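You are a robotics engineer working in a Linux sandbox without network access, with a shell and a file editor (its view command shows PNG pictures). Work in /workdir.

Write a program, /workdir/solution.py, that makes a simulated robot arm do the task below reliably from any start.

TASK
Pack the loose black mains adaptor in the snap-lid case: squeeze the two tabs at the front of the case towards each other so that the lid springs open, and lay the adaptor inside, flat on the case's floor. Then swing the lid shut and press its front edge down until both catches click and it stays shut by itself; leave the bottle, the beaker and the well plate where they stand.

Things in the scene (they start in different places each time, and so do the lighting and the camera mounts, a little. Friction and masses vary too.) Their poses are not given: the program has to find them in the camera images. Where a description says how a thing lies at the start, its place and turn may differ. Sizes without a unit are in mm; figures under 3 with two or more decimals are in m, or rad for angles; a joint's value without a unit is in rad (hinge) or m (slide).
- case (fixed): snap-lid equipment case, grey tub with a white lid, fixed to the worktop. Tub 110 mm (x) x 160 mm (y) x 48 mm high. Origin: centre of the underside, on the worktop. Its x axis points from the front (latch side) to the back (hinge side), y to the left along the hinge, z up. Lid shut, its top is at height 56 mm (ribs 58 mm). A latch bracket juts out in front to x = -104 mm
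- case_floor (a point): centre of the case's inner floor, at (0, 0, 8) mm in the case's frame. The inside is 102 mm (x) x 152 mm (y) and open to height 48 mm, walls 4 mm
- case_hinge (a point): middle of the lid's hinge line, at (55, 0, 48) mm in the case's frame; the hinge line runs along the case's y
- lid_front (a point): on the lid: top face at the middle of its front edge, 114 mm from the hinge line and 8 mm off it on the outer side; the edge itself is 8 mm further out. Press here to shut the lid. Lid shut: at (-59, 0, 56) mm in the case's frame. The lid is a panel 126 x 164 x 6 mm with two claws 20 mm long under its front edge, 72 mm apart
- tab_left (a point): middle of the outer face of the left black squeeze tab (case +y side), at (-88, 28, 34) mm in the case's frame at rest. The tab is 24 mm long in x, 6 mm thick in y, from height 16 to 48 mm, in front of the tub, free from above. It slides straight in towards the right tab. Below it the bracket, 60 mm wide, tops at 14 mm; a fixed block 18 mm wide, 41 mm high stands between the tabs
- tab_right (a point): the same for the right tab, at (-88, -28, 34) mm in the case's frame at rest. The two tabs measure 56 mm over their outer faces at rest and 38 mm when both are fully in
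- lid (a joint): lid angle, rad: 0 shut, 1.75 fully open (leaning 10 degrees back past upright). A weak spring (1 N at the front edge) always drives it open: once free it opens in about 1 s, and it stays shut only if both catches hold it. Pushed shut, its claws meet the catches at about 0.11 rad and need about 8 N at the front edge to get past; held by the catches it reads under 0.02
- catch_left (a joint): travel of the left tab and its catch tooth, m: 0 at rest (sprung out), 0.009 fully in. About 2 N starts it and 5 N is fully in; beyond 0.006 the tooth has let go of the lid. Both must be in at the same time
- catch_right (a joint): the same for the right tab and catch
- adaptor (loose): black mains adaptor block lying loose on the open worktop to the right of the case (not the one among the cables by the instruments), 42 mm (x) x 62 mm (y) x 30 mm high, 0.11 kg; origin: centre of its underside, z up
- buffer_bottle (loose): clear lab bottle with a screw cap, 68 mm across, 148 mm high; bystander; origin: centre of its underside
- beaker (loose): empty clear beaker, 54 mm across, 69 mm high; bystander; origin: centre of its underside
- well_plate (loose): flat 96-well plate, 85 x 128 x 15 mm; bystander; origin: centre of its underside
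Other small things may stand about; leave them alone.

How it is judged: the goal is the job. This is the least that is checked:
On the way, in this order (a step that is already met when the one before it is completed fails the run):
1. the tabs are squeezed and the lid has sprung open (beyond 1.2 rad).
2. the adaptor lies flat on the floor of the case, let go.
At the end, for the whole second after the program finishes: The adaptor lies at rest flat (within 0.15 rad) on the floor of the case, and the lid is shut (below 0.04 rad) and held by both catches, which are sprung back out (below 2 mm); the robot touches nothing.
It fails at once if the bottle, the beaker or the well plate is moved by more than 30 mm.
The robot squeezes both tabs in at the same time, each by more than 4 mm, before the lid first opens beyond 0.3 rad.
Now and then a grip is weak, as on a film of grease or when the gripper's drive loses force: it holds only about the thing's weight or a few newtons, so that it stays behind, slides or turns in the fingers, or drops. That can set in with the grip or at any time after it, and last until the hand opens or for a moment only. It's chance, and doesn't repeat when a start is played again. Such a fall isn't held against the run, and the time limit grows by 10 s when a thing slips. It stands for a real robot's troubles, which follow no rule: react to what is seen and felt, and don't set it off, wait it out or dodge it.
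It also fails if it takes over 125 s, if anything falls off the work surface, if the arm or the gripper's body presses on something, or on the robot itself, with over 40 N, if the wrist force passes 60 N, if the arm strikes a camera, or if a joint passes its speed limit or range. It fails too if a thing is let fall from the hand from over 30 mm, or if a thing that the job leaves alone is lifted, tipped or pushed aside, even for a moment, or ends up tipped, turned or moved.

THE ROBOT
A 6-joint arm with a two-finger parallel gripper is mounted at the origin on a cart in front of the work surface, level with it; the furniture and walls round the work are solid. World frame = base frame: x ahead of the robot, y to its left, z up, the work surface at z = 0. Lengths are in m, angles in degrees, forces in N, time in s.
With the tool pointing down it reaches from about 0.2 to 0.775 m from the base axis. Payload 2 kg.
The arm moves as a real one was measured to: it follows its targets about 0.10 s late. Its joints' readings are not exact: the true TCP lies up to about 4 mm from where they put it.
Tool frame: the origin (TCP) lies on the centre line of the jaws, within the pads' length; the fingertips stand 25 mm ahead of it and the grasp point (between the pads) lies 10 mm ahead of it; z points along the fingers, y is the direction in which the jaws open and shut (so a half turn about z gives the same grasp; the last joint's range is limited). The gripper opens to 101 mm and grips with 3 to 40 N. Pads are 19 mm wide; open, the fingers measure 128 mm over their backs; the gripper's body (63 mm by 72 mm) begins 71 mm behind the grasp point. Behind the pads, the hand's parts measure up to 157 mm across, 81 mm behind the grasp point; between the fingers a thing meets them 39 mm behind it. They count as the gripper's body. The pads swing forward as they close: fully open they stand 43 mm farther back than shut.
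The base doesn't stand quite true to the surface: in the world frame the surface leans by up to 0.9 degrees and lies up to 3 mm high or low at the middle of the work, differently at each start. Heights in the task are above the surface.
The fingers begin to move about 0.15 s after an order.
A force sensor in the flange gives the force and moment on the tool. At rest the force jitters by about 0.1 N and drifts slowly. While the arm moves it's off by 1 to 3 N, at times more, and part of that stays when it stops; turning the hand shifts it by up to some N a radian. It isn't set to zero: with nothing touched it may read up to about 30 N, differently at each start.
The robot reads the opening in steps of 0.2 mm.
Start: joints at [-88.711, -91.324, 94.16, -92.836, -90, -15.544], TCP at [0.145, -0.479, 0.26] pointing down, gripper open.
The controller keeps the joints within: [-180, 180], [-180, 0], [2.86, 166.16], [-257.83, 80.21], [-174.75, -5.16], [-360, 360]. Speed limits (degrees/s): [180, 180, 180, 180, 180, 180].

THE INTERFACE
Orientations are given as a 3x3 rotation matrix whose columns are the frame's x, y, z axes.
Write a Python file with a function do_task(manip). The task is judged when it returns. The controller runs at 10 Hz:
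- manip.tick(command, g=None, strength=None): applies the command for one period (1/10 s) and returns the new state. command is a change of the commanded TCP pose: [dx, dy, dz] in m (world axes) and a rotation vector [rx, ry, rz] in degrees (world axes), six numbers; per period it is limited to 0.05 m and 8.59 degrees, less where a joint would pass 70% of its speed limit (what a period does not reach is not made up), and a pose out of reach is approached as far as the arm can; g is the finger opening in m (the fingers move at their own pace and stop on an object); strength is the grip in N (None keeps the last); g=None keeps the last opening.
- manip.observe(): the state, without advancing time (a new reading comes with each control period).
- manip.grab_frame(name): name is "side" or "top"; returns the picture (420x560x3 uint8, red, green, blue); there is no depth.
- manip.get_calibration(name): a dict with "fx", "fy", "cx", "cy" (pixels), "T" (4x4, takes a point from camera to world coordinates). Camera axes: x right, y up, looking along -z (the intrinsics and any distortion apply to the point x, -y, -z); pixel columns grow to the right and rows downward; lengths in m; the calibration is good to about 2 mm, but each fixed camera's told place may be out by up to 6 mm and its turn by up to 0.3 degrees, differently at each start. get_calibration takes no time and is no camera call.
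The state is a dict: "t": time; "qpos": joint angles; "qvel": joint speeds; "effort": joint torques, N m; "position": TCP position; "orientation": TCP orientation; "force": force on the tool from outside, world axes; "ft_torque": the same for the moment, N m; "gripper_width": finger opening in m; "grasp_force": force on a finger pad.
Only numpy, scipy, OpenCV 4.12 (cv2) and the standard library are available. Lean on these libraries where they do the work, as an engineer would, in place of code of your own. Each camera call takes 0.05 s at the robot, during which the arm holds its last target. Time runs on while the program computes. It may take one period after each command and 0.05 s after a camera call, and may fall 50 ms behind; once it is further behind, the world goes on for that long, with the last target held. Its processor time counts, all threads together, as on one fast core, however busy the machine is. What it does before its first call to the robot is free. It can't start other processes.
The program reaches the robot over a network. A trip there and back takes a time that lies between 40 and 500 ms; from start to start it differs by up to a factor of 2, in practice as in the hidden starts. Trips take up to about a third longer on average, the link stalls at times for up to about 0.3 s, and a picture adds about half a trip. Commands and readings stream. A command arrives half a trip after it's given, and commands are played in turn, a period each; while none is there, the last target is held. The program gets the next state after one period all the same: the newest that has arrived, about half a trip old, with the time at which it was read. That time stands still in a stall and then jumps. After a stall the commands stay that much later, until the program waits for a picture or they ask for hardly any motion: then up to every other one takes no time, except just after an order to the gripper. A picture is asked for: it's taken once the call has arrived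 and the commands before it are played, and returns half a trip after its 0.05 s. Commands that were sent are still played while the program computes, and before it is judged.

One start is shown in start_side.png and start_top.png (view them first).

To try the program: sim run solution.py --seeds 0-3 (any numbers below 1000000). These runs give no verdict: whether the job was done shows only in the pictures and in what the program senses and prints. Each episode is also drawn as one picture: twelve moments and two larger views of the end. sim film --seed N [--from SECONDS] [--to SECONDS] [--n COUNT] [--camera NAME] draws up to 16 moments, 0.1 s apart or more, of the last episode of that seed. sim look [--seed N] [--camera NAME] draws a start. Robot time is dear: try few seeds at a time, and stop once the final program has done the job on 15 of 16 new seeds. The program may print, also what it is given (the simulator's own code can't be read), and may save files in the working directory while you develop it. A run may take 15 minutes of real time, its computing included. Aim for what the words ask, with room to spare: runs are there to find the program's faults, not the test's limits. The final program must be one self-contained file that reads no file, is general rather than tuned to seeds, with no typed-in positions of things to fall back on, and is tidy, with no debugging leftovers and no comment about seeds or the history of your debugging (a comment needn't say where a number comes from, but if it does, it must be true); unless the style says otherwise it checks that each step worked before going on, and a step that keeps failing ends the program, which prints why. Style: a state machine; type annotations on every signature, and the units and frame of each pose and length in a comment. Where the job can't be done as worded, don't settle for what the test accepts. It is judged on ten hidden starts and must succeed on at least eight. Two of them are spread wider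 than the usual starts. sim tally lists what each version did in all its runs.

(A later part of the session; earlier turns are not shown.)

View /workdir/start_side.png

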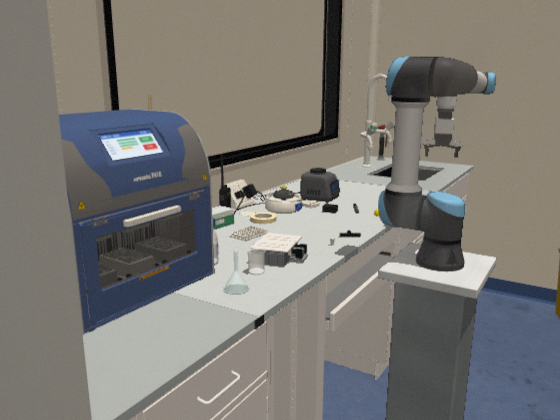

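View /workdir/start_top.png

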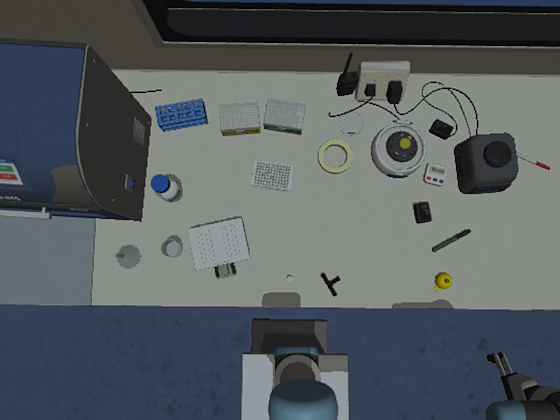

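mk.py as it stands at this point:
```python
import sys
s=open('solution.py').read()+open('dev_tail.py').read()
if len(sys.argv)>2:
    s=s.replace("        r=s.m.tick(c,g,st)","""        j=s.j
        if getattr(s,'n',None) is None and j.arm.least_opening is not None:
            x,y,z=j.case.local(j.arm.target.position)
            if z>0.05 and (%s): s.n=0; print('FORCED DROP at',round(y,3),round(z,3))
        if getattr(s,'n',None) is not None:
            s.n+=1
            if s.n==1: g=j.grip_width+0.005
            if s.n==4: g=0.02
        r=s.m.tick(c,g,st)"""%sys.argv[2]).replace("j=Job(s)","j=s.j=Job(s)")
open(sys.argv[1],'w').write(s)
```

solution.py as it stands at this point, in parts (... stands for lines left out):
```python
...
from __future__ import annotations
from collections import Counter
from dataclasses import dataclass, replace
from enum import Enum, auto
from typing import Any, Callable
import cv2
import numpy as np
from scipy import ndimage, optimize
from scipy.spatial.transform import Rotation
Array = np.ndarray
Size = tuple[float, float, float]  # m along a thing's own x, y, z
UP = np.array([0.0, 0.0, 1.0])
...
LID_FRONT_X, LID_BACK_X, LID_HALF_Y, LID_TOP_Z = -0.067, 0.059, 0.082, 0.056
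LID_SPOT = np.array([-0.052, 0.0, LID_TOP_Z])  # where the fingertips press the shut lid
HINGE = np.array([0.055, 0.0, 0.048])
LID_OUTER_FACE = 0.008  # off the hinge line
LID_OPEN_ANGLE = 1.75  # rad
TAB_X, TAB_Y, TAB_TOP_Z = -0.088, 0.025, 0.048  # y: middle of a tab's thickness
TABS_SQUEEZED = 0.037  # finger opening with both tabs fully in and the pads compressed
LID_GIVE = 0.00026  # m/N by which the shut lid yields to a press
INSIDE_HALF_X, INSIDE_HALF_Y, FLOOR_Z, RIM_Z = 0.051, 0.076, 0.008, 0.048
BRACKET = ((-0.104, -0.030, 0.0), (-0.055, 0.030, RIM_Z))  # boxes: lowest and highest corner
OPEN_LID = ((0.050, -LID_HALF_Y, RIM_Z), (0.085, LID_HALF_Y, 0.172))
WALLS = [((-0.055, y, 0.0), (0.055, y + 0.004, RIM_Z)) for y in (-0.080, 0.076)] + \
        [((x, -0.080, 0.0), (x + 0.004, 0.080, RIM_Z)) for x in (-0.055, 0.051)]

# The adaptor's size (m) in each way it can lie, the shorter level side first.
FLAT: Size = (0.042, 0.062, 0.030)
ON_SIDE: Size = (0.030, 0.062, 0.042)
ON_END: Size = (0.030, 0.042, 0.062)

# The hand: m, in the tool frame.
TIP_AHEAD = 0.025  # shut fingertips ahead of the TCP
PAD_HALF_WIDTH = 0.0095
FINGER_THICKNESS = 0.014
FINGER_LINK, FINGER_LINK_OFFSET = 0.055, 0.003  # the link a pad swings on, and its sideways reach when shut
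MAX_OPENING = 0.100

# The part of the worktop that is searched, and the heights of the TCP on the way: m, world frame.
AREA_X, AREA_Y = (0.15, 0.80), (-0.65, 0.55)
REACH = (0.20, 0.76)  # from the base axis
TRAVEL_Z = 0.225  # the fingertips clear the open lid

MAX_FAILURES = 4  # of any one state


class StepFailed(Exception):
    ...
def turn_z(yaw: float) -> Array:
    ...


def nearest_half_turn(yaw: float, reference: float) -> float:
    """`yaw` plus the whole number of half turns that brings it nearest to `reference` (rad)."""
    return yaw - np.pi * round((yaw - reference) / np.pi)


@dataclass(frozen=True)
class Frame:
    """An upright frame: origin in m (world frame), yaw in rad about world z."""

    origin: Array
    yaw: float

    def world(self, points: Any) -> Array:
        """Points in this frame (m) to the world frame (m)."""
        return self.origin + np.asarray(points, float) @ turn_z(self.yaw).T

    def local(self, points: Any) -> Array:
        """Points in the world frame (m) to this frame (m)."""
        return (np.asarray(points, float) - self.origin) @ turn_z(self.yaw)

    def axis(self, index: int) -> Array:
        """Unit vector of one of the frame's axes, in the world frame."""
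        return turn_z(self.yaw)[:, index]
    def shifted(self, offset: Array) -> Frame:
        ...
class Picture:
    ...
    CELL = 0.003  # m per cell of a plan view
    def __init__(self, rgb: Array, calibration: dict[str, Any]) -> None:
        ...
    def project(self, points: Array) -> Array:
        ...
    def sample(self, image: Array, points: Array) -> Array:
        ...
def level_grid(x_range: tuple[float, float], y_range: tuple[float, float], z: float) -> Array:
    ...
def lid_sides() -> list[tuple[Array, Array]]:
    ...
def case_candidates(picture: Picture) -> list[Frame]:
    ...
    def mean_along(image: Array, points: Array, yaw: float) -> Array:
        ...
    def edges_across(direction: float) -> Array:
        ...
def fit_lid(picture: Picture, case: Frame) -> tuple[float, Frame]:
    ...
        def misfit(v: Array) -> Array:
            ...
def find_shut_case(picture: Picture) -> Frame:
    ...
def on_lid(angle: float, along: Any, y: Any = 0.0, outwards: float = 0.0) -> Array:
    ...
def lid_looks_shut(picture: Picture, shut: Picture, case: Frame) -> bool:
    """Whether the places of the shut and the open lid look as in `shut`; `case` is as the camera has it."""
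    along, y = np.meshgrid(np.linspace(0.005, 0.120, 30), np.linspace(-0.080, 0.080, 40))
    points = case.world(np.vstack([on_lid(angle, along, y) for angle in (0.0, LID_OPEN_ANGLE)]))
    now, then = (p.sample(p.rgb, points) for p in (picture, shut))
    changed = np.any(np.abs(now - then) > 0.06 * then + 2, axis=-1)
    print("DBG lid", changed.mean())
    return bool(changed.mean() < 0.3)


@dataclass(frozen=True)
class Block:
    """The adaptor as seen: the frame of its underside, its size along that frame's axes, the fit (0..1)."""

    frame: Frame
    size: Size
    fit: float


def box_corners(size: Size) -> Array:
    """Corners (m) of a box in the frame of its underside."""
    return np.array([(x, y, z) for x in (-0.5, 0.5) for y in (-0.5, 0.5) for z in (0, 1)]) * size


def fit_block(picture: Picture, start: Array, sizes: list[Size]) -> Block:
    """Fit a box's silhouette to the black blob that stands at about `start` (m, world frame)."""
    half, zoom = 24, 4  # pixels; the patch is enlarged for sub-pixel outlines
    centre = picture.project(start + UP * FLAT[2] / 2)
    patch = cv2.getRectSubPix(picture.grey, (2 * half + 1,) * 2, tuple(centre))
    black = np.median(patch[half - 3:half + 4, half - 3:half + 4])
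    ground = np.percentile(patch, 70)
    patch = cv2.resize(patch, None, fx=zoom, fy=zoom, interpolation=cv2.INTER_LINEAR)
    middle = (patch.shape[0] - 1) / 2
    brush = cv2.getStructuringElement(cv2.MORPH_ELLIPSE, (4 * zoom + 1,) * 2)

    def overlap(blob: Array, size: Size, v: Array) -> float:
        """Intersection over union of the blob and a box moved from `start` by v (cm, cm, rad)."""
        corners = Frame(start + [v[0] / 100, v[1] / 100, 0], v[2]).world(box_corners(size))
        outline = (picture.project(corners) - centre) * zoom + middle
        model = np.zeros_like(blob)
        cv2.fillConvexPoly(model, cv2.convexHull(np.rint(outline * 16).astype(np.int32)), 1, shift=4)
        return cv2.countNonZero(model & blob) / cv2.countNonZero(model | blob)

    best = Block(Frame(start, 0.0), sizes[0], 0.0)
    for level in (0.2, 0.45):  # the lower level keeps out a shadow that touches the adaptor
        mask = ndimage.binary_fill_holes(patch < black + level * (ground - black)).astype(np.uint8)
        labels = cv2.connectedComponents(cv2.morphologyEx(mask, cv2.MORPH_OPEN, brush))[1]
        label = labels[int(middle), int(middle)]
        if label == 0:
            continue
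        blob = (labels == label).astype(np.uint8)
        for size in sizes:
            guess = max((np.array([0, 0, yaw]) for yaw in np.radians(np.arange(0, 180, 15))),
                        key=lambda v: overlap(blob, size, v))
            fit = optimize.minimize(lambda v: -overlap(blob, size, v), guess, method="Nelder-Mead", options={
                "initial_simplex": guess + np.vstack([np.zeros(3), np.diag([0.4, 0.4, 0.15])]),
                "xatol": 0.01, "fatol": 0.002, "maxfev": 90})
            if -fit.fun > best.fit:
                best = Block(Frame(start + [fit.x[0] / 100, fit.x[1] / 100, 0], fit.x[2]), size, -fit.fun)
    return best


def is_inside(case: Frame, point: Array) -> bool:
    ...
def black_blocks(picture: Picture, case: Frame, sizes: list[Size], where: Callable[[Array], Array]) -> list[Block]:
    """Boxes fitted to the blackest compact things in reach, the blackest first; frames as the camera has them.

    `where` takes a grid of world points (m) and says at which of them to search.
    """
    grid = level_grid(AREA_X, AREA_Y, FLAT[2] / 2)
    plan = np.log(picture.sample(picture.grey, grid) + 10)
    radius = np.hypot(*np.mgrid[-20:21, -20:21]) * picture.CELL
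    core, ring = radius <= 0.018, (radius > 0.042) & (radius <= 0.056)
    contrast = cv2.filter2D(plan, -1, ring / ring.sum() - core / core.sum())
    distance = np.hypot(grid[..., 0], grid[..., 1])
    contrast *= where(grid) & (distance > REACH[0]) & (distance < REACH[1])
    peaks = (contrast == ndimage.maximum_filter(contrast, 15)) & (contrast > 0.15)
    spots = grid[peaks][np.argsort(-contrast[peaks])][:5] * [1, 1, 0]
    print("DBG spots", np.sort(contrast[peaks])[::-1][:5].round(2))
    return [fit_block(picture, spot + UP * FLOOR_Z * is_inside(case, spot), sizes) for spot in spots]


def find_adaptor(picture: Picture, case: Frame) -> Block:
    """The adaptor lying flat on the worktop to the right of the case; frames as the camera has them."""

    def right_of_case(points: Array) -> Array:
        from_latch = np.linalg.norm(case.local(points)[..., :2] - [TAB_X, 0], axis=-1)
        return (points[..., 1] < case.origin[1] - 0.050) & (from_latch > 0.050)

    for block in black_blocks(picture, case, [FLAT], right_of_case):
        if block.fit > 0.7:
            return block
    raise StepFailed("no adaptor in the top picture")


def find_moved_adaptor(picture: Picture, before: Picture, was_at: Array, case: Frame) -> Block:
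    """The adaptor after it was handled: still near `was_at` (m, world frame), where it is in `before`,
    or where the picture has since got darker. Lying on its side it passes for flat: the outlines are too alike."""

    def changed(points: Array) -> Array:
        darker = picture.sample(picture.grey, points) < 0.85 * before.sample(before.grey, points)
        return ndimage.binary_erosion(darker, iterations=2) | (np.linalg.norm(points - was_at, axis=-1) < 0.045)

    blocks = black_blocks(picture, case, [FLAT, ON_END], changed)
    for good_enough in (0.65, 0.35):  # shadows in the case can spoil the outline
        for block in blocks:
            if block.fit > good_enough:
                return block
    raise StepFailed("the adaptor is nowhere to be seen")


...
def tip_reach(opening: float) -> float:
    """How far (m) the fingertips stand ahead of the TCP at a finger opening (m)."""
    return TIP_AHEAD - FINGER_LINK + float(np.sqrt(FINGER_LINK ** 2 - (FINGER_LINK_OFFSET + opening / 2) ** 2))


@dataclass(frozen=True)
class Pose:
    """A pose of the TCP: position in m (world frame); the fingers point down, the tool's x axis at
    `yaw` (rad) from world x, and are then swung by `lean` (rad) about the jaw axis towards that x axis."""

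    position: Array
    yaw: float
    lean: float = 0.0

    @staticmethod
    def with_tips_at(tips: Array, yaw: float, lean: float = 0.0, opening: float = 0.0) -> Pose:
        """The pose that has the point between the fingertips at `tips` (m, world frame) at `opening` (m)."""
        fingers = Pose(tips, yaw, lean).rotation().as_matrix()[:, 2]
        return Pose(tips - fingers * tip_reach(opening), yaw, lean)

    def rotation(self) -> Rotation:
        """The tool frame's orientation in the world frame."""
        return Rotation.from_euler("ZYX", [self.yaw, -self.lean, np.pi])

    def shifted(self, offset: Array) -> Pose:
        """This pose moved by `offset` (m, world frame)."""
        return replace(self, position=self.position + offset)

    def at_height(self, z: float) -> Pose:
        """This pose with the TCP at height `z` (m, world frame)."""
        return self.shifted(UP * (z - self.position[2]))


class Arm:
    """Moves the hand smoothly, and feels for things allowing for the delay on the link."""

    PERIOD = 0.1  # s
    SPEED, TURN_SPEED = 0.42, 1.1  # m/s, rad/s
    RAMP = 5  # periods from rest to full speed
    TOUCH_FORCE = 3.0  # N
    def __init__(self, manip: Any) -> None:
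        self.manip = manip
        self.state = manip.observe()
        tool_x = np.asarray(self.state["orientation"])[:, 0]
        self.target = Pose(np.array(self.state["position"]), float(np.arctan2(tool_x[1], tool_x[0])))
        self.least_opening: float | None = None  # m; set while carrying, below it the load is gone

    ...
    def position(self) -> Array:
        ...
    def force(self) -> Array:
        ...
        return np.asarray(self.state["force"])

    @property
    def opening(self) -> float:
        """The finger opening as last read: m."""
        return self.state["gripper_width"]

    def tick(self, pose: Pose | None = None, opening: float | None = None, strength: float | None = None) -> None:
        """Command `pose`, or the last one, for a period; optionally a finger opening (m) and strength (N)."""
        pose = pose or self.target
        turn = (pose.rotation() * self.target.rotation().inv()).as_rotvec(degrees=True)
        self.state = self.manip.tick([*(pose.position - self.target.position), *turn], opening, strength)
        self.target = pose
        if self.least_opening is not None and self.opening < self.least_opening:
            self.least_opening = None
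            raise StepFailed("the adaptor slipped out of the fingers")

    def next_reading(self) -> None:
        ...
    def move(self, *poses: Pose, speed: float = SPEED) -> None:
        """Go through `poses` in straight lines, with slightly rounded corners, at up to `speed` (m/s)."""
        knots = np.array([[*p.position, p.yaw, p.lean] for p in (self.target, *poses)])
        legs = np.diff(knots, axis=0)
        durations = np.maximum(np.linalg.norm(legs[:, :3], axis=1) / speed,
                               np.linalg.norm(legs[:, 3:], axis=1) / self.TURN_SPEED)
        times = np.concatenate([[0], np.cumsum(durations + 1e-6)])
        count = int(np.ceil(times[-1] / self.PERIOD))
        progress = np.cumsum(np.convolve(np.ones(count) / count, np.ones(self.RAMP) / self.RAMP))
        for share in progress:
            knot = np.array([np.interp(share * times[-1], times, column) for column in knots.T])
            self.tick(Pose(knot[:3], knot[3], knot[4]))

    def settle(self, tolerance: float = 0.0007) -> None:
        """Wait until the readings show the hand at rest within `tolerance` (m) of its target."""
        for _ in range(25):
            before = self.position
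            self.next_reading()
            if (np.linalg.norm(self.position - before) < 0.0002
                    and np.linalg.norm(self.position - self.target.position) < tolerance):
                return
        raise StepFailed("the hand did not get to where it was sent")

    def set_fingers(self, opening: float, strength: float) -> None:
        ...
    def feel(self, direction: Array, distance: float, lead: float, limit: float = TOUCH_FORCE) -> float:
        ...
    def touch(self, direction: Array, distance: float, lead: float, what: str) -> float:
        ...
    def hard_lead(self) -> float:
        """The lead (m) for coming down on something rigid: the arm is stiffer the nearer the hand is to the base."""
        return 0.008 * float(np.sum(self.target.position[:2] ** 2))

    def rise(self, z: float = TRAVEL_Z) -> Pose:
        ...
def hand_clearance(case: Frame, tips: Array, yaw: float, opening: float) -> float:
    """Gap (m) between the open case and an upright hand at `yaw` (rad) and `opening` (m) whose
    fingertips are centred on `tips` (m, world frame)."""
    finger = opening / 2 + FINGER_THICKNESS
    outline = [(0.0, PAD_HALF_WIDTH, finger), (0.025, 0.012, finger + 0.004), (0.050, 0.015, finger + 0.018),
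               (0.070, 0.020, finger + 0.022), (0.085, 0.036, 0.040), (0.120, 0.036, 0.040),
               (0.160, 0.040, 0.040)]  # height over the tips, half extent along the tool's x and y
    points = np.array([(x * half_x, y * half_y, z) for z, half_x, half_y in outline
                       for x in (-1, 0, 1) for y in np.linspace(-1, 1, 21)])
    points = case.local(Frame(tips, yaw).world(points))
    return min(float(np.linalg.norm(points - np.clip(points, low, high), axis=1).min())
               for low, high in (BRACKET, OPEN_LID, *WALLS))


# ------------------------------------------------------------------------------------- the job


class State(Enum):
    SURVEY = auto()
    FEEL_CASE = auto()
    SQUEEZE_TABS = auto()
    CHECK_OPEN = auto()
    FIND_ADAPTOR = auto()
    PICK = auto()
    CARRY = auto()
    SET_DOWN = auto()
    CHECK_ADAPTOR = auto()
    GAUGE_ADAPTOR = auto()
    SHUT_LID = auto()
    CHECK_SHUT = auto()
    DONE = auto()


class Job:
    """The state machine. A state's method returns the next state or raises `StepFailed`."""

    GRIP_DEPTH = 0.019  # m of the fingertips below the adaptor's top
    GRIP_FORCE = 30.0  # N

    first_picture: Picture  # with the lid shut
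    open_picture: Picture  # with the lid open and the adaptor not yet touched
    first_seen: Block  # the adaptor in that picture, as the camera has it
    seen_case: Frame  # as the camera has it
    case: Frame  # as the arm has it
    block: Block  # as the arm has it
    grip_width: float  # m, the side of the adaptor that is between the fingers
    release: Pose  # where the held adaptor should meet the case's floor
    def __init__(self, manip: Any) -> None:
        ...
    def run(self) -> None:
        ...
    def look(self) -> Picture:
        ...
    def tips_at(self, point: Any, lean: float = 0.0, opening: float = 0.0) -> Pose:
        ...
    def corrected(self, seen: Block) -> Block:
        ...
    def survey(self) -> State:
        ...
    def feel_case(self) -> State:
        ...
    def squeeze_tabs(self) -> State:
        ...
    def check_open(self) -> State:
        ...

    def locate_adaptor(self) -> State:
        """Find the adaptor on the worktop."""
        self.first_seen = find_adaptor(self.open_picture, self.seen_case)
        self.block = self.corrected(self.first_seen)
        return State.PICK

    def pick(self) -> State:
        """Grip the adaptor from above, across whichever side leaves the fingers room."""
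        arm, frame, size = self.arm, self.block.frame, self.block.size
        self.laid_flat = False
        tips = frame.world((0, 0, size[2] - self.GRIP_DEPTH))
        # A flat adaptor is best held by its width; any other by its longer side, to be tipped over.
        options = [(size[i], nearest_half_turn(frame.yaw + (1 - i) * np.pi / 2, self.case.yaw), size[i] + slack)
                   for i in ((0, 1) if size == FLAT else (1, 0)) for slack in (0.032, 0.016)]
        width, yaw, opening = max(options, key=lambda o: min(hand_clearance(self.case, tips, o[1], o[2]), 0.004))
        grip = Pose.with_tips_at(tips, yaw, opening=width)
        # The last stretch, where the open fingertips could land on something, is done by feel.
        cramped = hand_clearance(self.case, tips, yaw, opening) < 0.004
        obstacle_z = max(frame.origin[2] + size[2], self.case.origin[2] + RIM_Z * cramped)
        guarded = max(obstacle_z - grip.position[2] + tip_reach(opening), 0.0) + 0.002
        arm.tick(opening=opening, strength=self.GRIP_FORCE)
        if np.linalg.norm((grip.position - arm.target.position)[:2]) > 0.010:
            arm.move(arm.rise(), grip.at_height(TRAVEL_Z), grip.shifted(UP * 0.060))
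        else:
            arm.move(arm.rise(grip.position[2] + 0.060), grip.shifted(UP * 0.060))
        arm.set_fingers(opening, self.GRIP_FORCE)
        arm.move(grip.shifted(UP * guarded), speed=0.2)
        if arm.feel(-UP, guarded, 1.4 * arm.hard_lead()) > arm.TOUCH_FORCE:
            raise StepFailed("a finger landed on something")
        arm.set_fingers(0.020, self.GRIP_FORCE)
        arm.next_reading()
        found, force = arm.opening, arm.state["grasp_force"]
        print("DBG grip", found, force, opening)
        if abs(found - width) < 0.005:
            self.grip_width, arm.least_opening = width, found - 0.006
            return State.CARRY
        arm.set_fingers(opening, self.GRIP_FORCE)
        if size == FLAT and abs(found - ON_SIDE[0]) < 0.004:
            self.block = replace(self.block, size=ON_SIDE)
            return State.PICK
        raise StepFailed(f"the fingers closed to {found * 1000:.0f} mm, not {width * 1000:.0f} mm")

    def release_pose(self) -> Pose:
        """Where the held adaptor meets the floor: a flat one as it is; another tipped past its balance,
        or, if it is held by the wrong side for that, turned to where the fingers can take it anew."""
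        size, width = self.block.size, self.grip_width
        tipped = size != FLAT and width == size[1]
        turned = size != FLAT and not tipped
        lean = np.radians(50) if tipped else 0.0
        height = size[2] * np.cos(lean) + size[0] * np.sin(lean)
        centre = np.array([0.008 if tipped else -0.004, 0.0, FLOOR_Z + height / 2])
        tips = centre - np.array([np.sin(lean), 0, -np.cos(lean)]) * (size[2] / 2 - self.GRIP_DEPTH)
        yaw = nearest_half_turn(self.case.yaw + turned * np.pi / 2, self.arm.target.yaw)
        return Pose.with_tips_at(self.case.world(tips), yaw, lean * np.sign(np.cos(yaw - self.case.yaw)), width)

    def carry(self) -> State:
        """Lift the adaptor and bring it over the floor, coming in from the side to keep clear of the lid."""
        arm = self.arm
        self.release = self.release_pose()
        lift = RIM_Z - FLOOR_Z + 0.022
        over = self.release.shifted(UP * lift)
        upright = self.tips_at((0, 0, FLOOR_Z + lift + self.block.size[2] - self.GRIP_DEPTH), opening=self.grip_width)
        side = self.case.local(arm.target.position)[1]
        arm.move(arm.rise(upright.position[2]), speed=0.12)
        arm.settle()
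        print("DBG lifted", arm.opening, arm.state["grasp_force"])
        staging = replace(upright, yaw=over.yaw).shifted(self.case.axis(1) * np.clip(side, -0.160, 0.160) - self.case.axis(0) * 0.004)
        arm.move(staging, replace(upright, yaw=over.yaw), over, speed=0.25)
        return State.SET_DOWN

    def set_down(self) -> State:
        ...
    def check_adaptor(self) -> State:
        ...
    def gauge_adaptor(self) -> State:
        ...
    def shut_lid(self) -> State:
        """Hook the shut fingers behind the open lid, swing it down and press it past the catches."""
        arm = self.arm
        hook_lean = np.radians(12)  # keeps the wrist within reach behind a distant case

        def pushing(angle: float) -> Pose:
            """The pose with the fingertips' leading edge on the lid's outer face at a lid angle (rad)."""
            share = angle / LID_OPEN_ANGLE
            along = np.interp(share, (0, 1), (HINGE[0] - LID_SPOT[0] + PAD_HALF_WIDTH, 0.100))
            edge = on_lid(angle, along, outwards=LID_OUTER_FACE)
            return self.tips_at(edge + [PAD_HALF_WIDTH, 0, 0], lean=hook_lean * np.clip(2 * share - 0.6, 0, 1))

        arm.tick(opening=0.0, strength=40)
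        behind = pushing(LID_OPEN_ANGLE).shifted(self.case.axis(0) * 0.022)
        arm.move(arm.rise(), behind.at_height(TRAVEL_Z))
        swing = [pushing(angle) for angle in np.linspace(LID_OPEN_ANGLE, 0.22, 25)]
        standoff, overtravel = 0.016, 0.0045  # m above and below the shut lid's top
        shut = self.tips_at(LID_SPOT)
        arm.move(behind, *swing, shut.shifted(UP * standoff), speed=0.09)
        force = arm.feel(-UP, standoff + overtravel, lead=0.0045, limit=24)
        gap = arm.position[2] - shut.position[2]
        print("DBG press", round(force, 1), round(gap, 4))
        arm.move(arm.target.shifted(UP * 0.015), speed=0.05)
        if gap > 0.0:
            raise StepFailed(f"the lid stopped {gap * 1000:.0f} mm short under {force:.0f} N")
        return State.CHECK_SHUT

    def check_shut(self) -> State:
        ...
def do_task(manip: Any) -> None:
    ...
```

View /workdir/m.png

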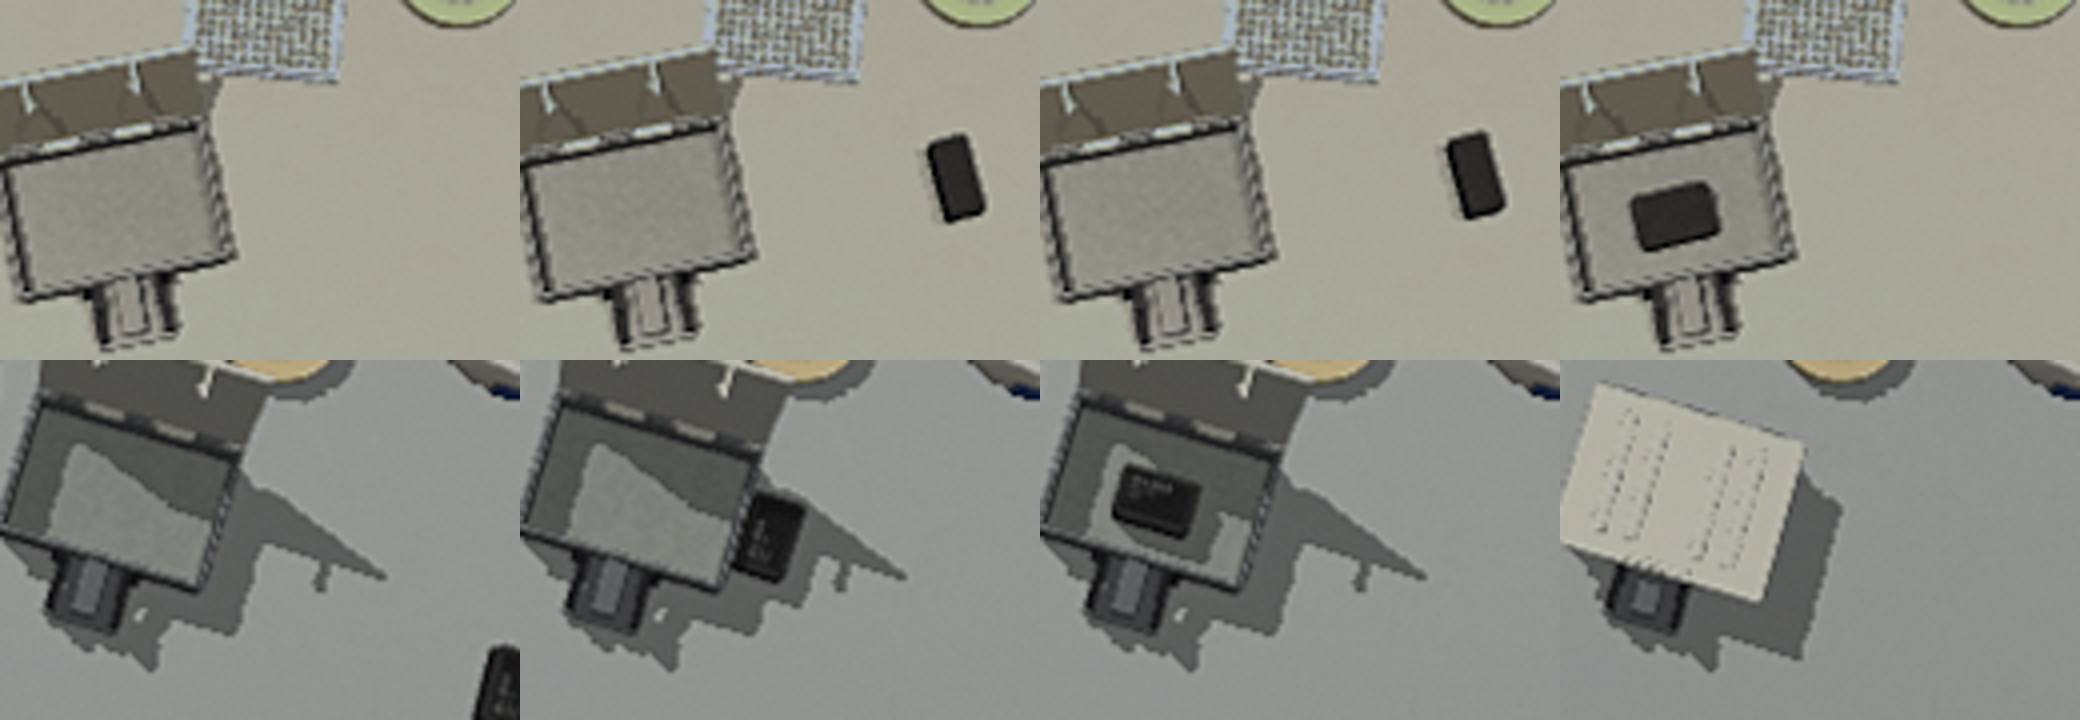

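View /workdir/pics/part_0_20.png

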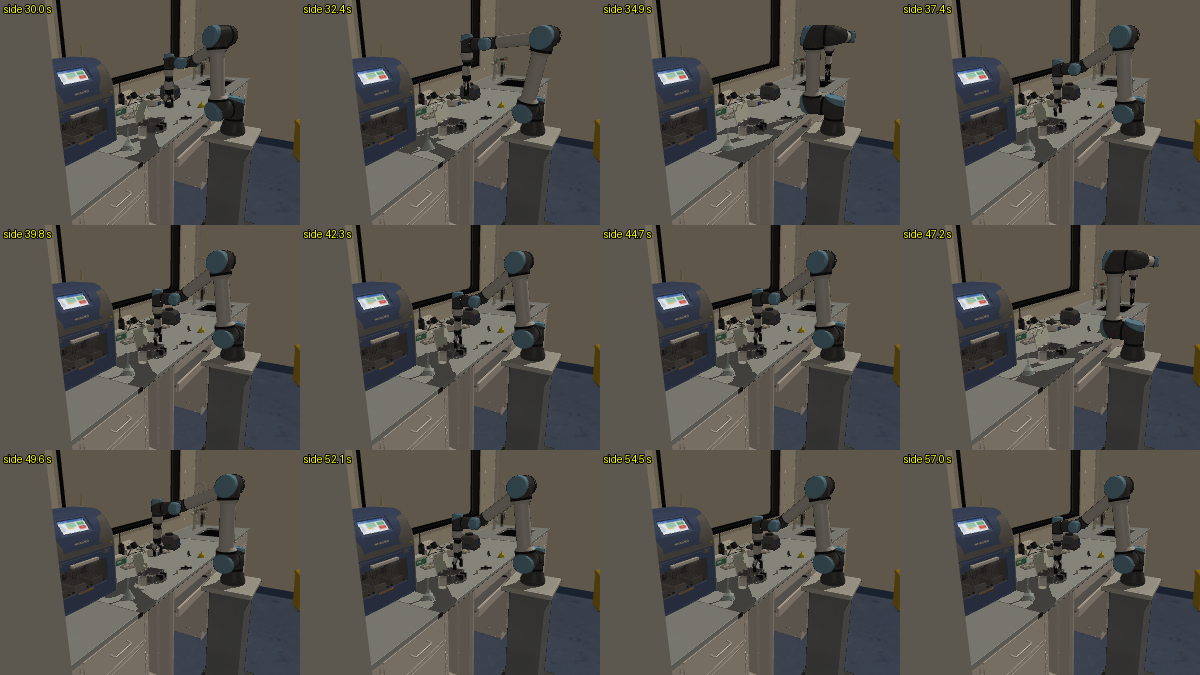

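```bash
cd /workdir; python3 - <<'E'
import cv2,pickle,glob,io,contextlib
from solution import *
np.set_printoptions(suppress=True,precision=2)
for f in sorted(glob.glob('d/r18*')):
    d=pickle.load(open(f,'rb')); L=d['log']; v=np.abs([l['qvel'] for l in L]); i,j=np.unravel_index(v.argmax(),v.shape)
    print(f,v.max(0).round(),L[i]['t'],L[i]['position'],'q3min',min(l['qpos'][2] for l in L).round(),'q6',np.ptp([l['qpos'][5] for l in L]).round())
cal=pickle.load(open(glob.glob('d/p1*')[0],'rb'))['topc']; o=[]
for s in range(72):
    P=Picture(cv2.imread(f'looks/top_{s}.png')[...,::-1],cal); c=find_shut_case(P)
    with contextlib.redirect_stdout(io.StringIO()): b=find_adaptor(P,c)
    o.append([fit_block(P,b.frame.origin,[z]).fit-b.fit for z in (ON_SIDE,ON_END)])
print(np.sort(o,0)[-8:])
d=pickle.load(open('d/r185663.pkl','rb')); c=Frame(*d['seen'])
for k in (2,3):
    P=Picture(d['pics'][k],d['cal']); print([fit_block(P,c.world([-.022,-.248,0]),[z]).fit for z in (FLAT,ON_SIDE,ON_END)])
E
```

```text
d/r182229.pkl [64. 33. 46. 62.  7. 73.] 29.3833 [ 0.48 -0.19  0.1 ] q3min 84.0 q6 112.0
d/r182248.pkl [66. 32. 47. 63.  8. 66.] 18.3583 [ 0.38 -0.14  0.24] q3min 83.0 q6 85.0
d/r182336.pkl [75. 37. 44. 60. 10. 77.] 30.95 [ 0.49 -0.15  0.1 ] q3min 90.0 q6 98.0
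d/r182416.pkl [ 72.  42.  44.  59.   6. 101.] 26.2167 [ 0.24 -0.44  0.25] q3min 75.0 q6 100.0
d/r182899.pkl [76. 38. 46. 59.  9. 76.] 18.0333 [ 0.35 -0.06  0.24] q3min 84.0 q6 90.0
d/r183019.pkl [67. 34. 46. 60.  7. 91.] 19.925 [ 0.28 -0.41  0.25] q3min 77.0 q6 111.0
d/r185663.pkl [ 79.  63.  62. 116.  39. 111.] 59.9083 [0.56 0.15 0.1 ] q3min 82.0 q6 180.0
d/r187111.pkl [63. 36. 43. 57.  8. 62.] 20.2917 [ 0.38 -0.14  0.24] q3min 77.0 q6 101.0
[[-0.01 -0.02]
 [-0.01 -0.02]
 [-0.01 -0.01]
 [-0.01  0.01]
 [ 0.    0.01]
 [ 0.01  0.02]
 [ 0.01  0.02]
 [ 0.02  0.03]]
[np.float64(0.7190523198420533), np.float64(0.8967805357581715), np.float64(0.7113709878079124)]
[np.float64(0.7195194012211936), np.float64(0.8979591836734694), np.float64(0.7135041034568516)]
```

```bash
cd /workdir; python3 - <<'E'
s=open('solution.py').read()
def rep(a,b):
    global s
    assert s.count(a)==1,(a,s.count(a)); s=s.replace(a,b)
rep("OPEN_LID = ((0.050, -LID_HALF_Y, RIM_Z), (0.085, LID_HALF_Y, 0.172))\n",
"OPEN_LID = [((0.054, -LID_HALF_Y, RIM_Z), (0.075, LID_HALF_Y, 0.100)),\n            ((0.063, -LID_HALF_Y, 0.100), (0.085, LID_HALF_Y, 0.172))]\n")
rep("(BRACKET, OPEN_LID, *WALLS)","(BRACKET, *OPEN_LID, *WALLS)")
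rep("AREA_X, AREA_Y = (0.15, 0.80)","AREA_X, AREA_Y = (0.15, 0.83)")
rep("REACH = (0.20, 0.76)","REACH = (0.20, 0.79)")
rep("MAX_OPENING = 0.100\n","")
a=s.index("    outline = [(0.0, PAD"); b=s.index("    points = case.local(Frame(tips")
s=s[:a]+'''    outline = [(0.0, PAD_HALF_WIDTH, finger), (0.025, 0.011, finger + 0.003), (0.045, 0.013, finger + 0.012),
               (0.070, 0.015, finger + 0.020), (0.085, 0.036, 0.036), (0.120, 0.036, 0.036),
               (0.160, 0.040, 0.040)]  # height over the tips, half extent along the tool's x and y
    points = np.array([(x * half_x, y * half_y, z) for z, half_x, half_y in outline
                       for x in np.linspace(-1, 1, 7) for y in np.linspace(-1, 1, 35)])
'''+s[b:]
# vision
rep('''its size along that frame's axes, the fit (0..1)."""

    frame: Frame
    size: Size
    fit: float
''','''its size along that frame's axes, how well
    that fits its outline (0..1), and its grey level."""

    frame: Frame
    size: Size
    fit: float
    grey: float
''')
rep("sizes[0], 0.0)","sizes[0], 0.0, black)")
rep('''            if -fit.fun > best.fit:
                best = Block(Frame(start + [fit.x[0] / 100, fit.x[1] / 100, 0], fit.x[2]), size, -fit.fun)''',
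'''            score = -fit.fun - (0 if size == FLAT else 0.07)  # seen at a slant, the outlines are much alike
            if score > best.fit:
                best = Block(Frame(start + [fit.x[0] / 100, fit.x[1] / 100, 0], fit.x[2]), size, score, black)''')
rep("[:5] * [1, 1, 0]","[:8] * [1, 1, 0]")
rep('''    print("DBG spots", np.sort(contrast[peaks])[::-1][:5].round(2))
    return [fit_block(picture, spot + UP * FLOOR_Z * is_inside(case, spot), sizes) for spot in spots]''',
'''    blocks = [fit_block(picture, spot + UP * FLOOR_Z * is_inside(case, spot), sizes) for spot in spots]
    print("DBG spots", [(round(b.fit, 2), int(b.grey)) for b in blocks])
    return sorted(blocks, key=lambda block: block.grey)''')
rep("        if block.fit > 0.7:\n","        if block.fit > 0.72:\n")
rep(''' got darker. Lying on its side it passes for flat: the outlines are too alike."""''',''' got darker. Frames are as the camera has them."""''')
rep("[FLAT, ON_END], changed","[FLAT, ON_SIDE, ON_END], changed")
# motion
rep("0.42, 1.1  #","0.42, 1.0  #")
rep('''np.maximum(np.linalg.norm(legs[:, :3], axis=1) / speed,
                               np.linalg''','''np.hypot(np.linalg.norm(legs[:, :3], axis=1) / speed,
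                             np.linalg''')
rep('''        self.state = manip.observe()
        tool_x = np.asarray(self.state["orientation"])[:, 0]
        self.target = Pose(np.array(self.state["position"]), float(np.arctan2(tool_x[1], tool_x[0])))
''','''        self.state = manip.observe()
        self.target = self.read_pose(0.0)
''')
rep('''    def tick(self, pose''','''    def read_pose(self, near_yaw: float) -> Pose:
        """The TCP's pose as last read, with its yaw within a half turn of `near_yaw` (rad)."""
        yaw, pitch, _ = Rotation.from_matrix(self.state["orientation"]).as_euler("ZYX")
        return Pose(self.position.copy(), near_yaw + (yaw - near_yaw + np.pi) % (2 * np.pi) - np.pi, -pitch)

    def tick(self, pose''')
rep('''                return
        raise StepFailed("the hand did not''','''                return
        self.target = self.read_pose(self.target.yaw)  # the controller drops what it cannot follow
        raise StepFailed("the hand did not''')
rep("        return 0.008 * float(np.sum(self.target.position[:2] ** 2))","        return 0.0075 * float(np.sum(self.target.position[:2] ** 2))")
rep("class Job:",'''@dataclass(frozen=True)
class Grip:
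    """A grip from above: the adaptor's side between the fingers and the opening to approach with (m),
    the hand's yaw (rad, world frame), and the hand's offset from the adaptor's middle (m, along tool x)."""

    width: float
    opening: float
    yaw: float
    offset: float


class Job:''')
rep("    grip_width: float  # m, the side of the adaptor that is between the fingers\n","    grip: Grip\n")
a=s.index("    def pick(self)"); b=s.index("    def carry(self)")
s=s[:a]+'''    def grip_tips(self, grip: Grip) -> Array:
        """Where the fingertips go for `grip` (m, world frame)."""
        return Frame(self.block.frame.origin, grip.yaw).world((grip.offset, 0, self.block.size[2] - self.GRIP_DEPTH))

    def choose_grip(self) -> tuple[Grip, bool]:
        """The most favoured grip that leaves the hand room beside the case, and whether it is cramped."""
        frame, size = self.block.frame, self.block.size
        # A flat adaptor is best held by its width; any other by its longer side, to be tipped over.
        sides = (0, 1) if size == FLAT else (1, 0)
        grips = [Grip(size[side], size[side] + slack, nearest_half_turn(frame.yaw + (1 - side) * np.pi / 2, self.case.yaw), offset)
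                 for slack in (0.032, 0.014) for side in sides for offset in (0.0, 0.007, -0.007)]
        room = [hand_clearance(self.case, self.grip_tips(grip), grip.yaw, grip.opening) for grip in grips]
        best = int(np.argmax(np.minimum(room, 0.007)))
        print("DBG room", (np.array(room) * 1e3).round().astype(int), best)
        if room[best] < 0.001:
            raise StepFailed("the adaptor lies where the fingers cannot get round it")
        return grips[best], room[best] < 0.007

    def pick(self) -> State:
        """Grip the adaptor from above and check that it is what the fingers hold."""
        arm, size = self.arm, self.block.size
        self.laid_flat = False
        grip, cramped = self.choose_grip()
        at_grip = Pose.with_tips_at(self.grip_tips(grip), grip.yaw, opening=grip.width)
        above = at_grip.shifted(UP * 0.060)
        nearby = np.linalg.norm((at_grip.position - arm.target.position)[:2]) < 0.015
        height = above.position[2] if nearby else TRAVEL_Z
        arm.move(arm.rise(height))
        arm.tick(opening=grip.opening, strength=self.GRIP_FORCE)
        arm.move(above.at_height(height), above)
        arm.set_fingers(grip.opening, self.GRIP_FORCE)

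        # The last stretch, where the open fingertips could land on something, is done by feel.
        obstacle_z = max(self.block.frame.origin[2] + size[2], self.case.origin[2] + RIM_Z * cramped)
        guarded = max(obstacle_z - at_grip.position[2] + tip_reach(grip.opening), 0.0) + 0.002
        arm.move(at_grip.shifted(UP * guarded), speed=0.2)
        if arm.feel(-UP, guarded, 1.4 * arm.hard_lead()) > arm.TOUCH_FORCE:
            raise StepFailed("a finger landed on something")
        unloaded = arm.force
        arm.set_fingers(grip.width - 0.016, self.GRIP_FORCE)
        arm.next_reading()
        width, squeeze, load = arm.opening, arm.state["grasp_force"], np.linalg.norm(arm.force - unloaded)
        print("DBG grip", round(width, 4), round(squeeze, 1), round(load, 1))
        if abs(width - grip.width) < 0.003 and squeeze > 0.4 * self.GRIP_FORCE:
            self.grip, arm.least_opening = grip, width - 0.006
            return State.CARRY
        arm.set_fingers(grip.opening, self.GRIP_FORCE)
        if size == FLAT and abs(width - ON_SIDE[0]) < 0.002 and squeeze > 0.4 * self.GRIP_FORCE:
            self.block = replace(self.block, size=ON_SIDE)
            return State.PICK
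        raise StepFailed(f"the fingers hold {width * 1000:.0f} mm with {squeeze:.0f} N, "
                         f"not {grip.width * 1000:.0f} mm with {self.GRIP_FORCE:.0f} N")

    def release_pose(self) -> Pose:
        """Where the held adaptor meets the floor: a flat one as it is; another tipped past its balance,
        or, if it is held by the wrong side for that, turned to where the fingers can take it anew."""
        size, grip, case = self.block.size, self.grip, self.case
        tipped = size != FLAT and grip.width == size[1]
        turned = size != FLAT and not tipped
        yaw = nearest_half_turn(case.yaw + turned * np.pi / 2, grip.yaw)
        if tipped and np.sin(grip.yaw - case.yaw) * np.cos(yaw - case.yaw) < -0.7:
            yaw -= np.pi * np.sign(yaw - grip.yaw)  # it most likely rolled towards the case: roll it back
        tip_over = np.radians(50) if tipped else 0.0
        height = size[2] * np.cos(tip_over) + size[0] * np.sin(tip_over)
        middle = case.world((0.008 if tipped else -0.004, 0.0, FLOOR_Z + height / 2))
        pose = Pose(middle, yaw, tip_over * np.sign(np.cos(yaw - case.yaw)))  # the hand leans away from the lid
        tips = middle + pose.rotation().apply((grip.offset, 0.0, self.GRIP_DEPTH - size[2] / 2))
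        return Pose.with_tips_at(tips, pose.yaw, pose.lean, grip.width)

'''+s[b:]
a=s.index("        lift = RIM_Z - FLOOR_Z + 0.022"); b=s.index("        return State.SET_DOWN")
s=s[:a]+'''        lift = RIM_Z - FLOOR_Z + 0.020  # leaves room for the adaptor to slide down in the fingers
        upright = self.tips_at((-0.004, 0, FLOOR_Z + lift + self.block.size[2] - self.GRIP_DEPTH), opening=self.grip.width)
        upright = replace(upright, yaw=self.release.yaw)
        side = np.clip(self.case.local(arm.target.position)[1], -0.160, 0.160)
        arm.move(arm.rise(upright.position[2]), speed=0.12)
        arm.settle()
        print("DBG lifted", arm.opening, arm.state["grasp_force"])
        arm.move(upright.shifted(self.case.axis(1) * side), upright, self.release.shifted(UP * lift), speed=0.2)
'''+s[b:]
s=s.replace("self.grip_width","self.grip.width")
rep("        arm.move(arm.rise(), behind.at_height(TRAVEL_Z))\n","        arm.move(arm.rise(), behind.at_height(TRAVEL_Z))\n        arm.settle()\n")
open('solution.py','w').write(s)
E
sed -i 's/j.grip_width/j.grip.width/' mk.py
python3 - <<'E'
import cv2,pickle,glob,io,contextlib
from solution import *
cal=pickle.load(open(glob.glob('d/p1*')[0],'rb'))['topc']; o=[]
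for s in range(72):
    P=Picture(cv2.imread(f'looks/top_{s}.png')[...,::-1],cal); c=find_shut_case(P)
    with contextlib.redirect_stdout(io.StringIO()) as f: b=find_adaptor(P,c)
    o.append((b.fit,c.local(b.frame.origin)[1]))
    if s in(20,25,70,71,59): print(f.getvalue().replace('np.float64',''))
print(np.min(o,0),np.max(o,0),np.sum(o,0))
E
python3 mk.py dropA.py "y>-0.25"; python3 mk.py dropB.py "y>-0.150"; python3 mk.py dropC.py "y>-0.115";  python3 mk.py dropD.py "y>-0.095"
(sim run dropA.py --seeds 8 & sim run dropB.py --seeds 20 &  sim run dropC.py --seeds 23 & sim run dropD.py --seeds 24; wait) > o.txt;  grep -v "squeeze\|lid 1\|front edge\|SURVEY\|FEEL_CASE\|printed" o.txt | sed 's/np.float64//g'
```

```text
DBG spots [((0.87), 63), ((0.47), 73), ((0.42), 59), ((0.31), 48), ((0.44), 66), ((0.35), 71), ((0.44), 40), ((0.39), 71)]

DBG spots [((0.83), 54), ((0.5), 51), ((0.52), 72), ((0.38), 68), ((0.47), 82), ((0.52), 105), ((0.41), 53), ((0.31), 50)]

DBG spots [((0.84), 27), ((0.29), 25), ((0.54), 36), ((0.5), 52), ((0.3), 39), ((0.37), 61), ((0.33), 63), ((0.37), 97)]

DBG spots [((0.91), 47), ((0.5), 68), ((0.42), 60), ((0.32), 48), ((0.36), 65), ((0.56), 110), ((0.43), 105), ((0.59), 50)]

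DBG spots [((0.92), 77), ((0.31), 55), ((0.42), 74), ((0.35), 89), ((0.33), 98), ((0.27), 81), ((0.27), 81), ((0.3), 79)]

[ 0.83255731 -0.55235051] [ 0.95244146 -0.14880378] [ 64.40467734 -25.54844389]
seed 24: ran (56.44 s, 0.48 s of it while the program computed)
  peaks (forces smoothed over 0.04 s; joint_speed as a share of its limit): {'wrist_N': 22.55, 'joint_speed': 0.43}
      12.1 s  SQUEEZE_TABS
    DBG delta [ 5.5 -9.7  1.3] [0.629 0.111 0.   ] 0.4
      18.8 s  CHECK_OPEN
    DBG lid 0.99
      21.1 s  FIND_ADAPTOR
    DBG spots [((0.91), 26), ((0.53), 45), ((0.31), 37), ((0.64), 31), ((0.37), 74), ((0.34), 68), ((0.37), 121), ((0.32), 59)]
    DBG block [-251.6 -319.     0. ] 48.0 (0.042, 0.062, 0.03) 0.91
      21.1 s  PICK
    DBG room [240 240 240 277 270 284 249 249 249 277 270 284] 0
    DBG grip 0.0411 27.7 5.6
      28.9 s  CARRY
    DBG lifted 0.041139999999999996 28.545378148555756
    FORCED DROP at -0.078 0.098
      33.3 s  SET_DOWN
              SET_DOWN failed: the adaptor slipped out of the fingers
      33.5 s  CHECK_ADAPTOR
    DBG spots [((0.89), 28)]
    DBG block [-12.9 -31.3   8. ] 95.0 (0.042, 0.062, 0.03) 0.89
      36.1 s  GAUGE_ADAPTOR
    DBG touch the adaptor 8.0
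    DBG height 0.0307486043785348
      42.9 s  SHUT_LID
    DBG press 13.6 -0.0037
      52.0 s  CHECK_SHUT
    DBG lid 0.0
      54.6 s  DONE: the adaptor is in the case and the lid stays shut
    LOG d/r189921.pkl
seed 23: ran (57.51 s, 0.46 s of it while the program computed)
  peaks (forces smoothed over 0.04 s; joint_speed as a share of its limit): {'wrist_N': 30.0, 'joint_speed': 0.41}
      11.2 s  SQUEEZE_TABS
    DBG delta [-1.9  0.2  1.5] [0.62  0.196 0.   ] -13.7
      16.3 s  CHECK_OPEN
    DBG lid 0.9825
      19.0 s  FIND_ADAPTOR
    DBG spots [((0.94), 23), ((0.44), 20), ((0.36), 38), ((0.39), 58), ((0.13), 79), ((0.3), 90), ((0.55), 90), ((0.28), 89)]
    DBG block [  79.2 -493.4    0. ] 35.0 (0.042, 0.062, 0.03) 0.94
      19.0 s  PICK
    DBG room [356 362 350 336 332 340 356 362 350 344 340 348] 0
    DBG grip 0.0413 30.8 2.7
      26.0 s  CARRY
    DBG lifted 0.041326999999999996 30.428386330604553
    FORCED DROP at -0.099 0.098
      30.6 s  SET_DOWN
              SET_DOWN failed: the adaptor slipped out of the fingers
      30.8 s  CHECK_ADAPTOR
    DBG spots [((0.93), 24)]
    DBG block [-14.3 -10.7   8. ] 114.0 (0.042, 0.062, 0.03) 0.93
      33.5 s  GAUGE_ADAPTOR
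    DBG touch the adaptor 28.8
    DBG height 0.030399296435996953
      44.2 s  SHUT_LID
    DBG press 13.6 -0.0037
      53.0 s  CHECK_SHUT
    DBG lid 0.0016666666666666668
      55.8 s  DONE: the adaptor is in the case and the lid stays shut
    LOG d/r189950.pkl
seed 24 drawn, picture: /workdir/pics/film_17_24.png
1 run
seed 23 drawn, picture: /workdir/pics/film_16_23.png
1 run
seed 20: ran (79.21 s, 0.39 s of it while the program computed)
  peaks (forces smoothed over 0.04 s; joint_speed as a share of its limit): {'wrist_N': 24.42, 'joint_speed': 0.5}
      12.5 s  SQUEEZE_TABS
    DBG delta [ 2.1  4.5 -2. ] [0.483 0.183 0.   ] 0.9
      18.7 s  CHECK_OPEN
    DBG lid 0.9670833333333333
      21.2 s  FIND_ADAPTOR
    DBG spots [((0.91), 65), ((0.65), 60), ((0.48), 75), ((0.31), 51), ((0.42), 61), ((0.44), 67), ((0.36), 73), ((0.41), 72)]
    DBG block [  33.6 -495.     0. ] 30.0 (0.042, 0.062, 0.03) 0.91
      21.2 s  PICK
    DBG room [359 365 353 339 334 342 359 365 353 346 342 350] 0
    DBG grip 0.0413 30.5 2.8
      28.4 s  CARRY
    DBG lifted 0.041326999999999996 30.082097053527832
    FORCED DROP at -0.139 0.098
              CARRY failed: the adaptor slipped out of the fingers
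      33.3 s  CHECK_ADAPTOR
    DBG spots [((0.82), 24)]
    DBG block [  -1.5 -103.4    0. ] 88.0 (0.042, 0.062, 0.03) 0.82
      35.8 s  PICK
    DBG room [ 0  0  0  8  1 15  0  0  0  8  1 15] 3
    DBG grip 0.0617 29.7 7.4
      43.0 s  CARRY
    DBG lifted 0.061522999999999994 32.70157477767498
      47.0 s  SET_DOWN
    DBG touch the case's floor 10.8
    DBG floor -0.0005 0.061522999999999994 33.44395895703201
      54.9 s  CHECK_ADAPTOR
    DBG spots [((0.9), 38)]
    DBG block [-4.6  2.4  8. ] 2.0 (0.042, 0.062, 0.03) 0.9
      57.6 s  GAUGE_ADAPTOR
    DBG touch the adaptor 7.8
    DBG height 0.03098512394163938
      65.7 s  SHUT_LID
    DBG press 14.9 -0.004
      74.8 s  CHECK_SHUT
    DBG lid 0.0
      77.3 s  DONE: the adaptor is in the case and the lid stays shut
    LOG d/r190073.pkl
seed 20 drawn, picture: /workdir/pics/film_15_20.png
1 run
seed 8: ran (79.46 s, 0.33 s of it while the program computed)
  peaks (forces smoothed over 0.04 s; joint_speed as a share of its limit): {'wrist_N': 27.07, 'joint_speed': 0.61}
      12.2 s  SQUEEZE_TABS
    DBG delta [-0.4 -0.1 -0.8] [0.564 0.154 0.   ] 9.7
      17.3 s  CHECK_OPEN
    DBG lid 0.9966666666666667
      19.7 s  FIND_ADAPTOR
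    DBG spots [((0.89), 26), ((0.38), 24), ((0.31), 39), ((0.33), 77), ((0.34), 68), ((0.49), 36), ((0.53), 34), ((0.55), 92)]
    DBG block [-195.4 -447.7    0. ] 116.0 (0.042, 0.062, 0.03) 0.89
      19.7 s  PICK
    DBG room [338 332 344 329 335 324 343 338 349 335 340 330] 0
    DBG grip 0.0413 30.4 3.3
      26.8 s  CARRY
    DBG lifted 0.041326999999999996 29.820651412010193
    FORCED DROP at -0.239 0.098
              CARRY failed: the adaptor slipped out of the fingers
      30.7 s  CHECK_ADAPTOR
    DBG spots [((0.82), 41)]
    DBG block [ -34.6 -253.7    0. ] 93.0 (0.03, 0.062, 0.042) 0.82
      33.1 s  PICK
    DBG room [143 150 137 117 117 117 143 150 137 125 125 126] 0
    DBG grip 0.0613 33.9 3.5
      39.8 s  CARRY
    DBG lifted 0.061335999999999995 33.33066701889038
      45.1 s  SET_DOWN
    DBG touch the case's floor 11.5
    DBG floor 0.0006 0.061335999999999995 34.08132791519165
      53.2 s  CHECK_ADAPTOR
    DBG spots [((0.93), 42)]
    DBG block [-9.7 -0.3  8. ] -1.0 (0.042, 0.062, 0.03) 0.93
      55.9 s  GAUGE_ADAPTOR
    DBG touch the adaptor 26.1
    DBG height 0.03012749252123069
      65.9 s  SHUT_LID
    DBG press 14.0 -0.0039
      75.1 s  CHECK_SHUT
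    DBG lid 0.0
      77.5 s  DONE: the adaptor is in the case and the lid stays shut
    LOG d/r190159.pkl
seed 8 drawn, picture: /workdir/pics/film_14_8.png
1 run
```

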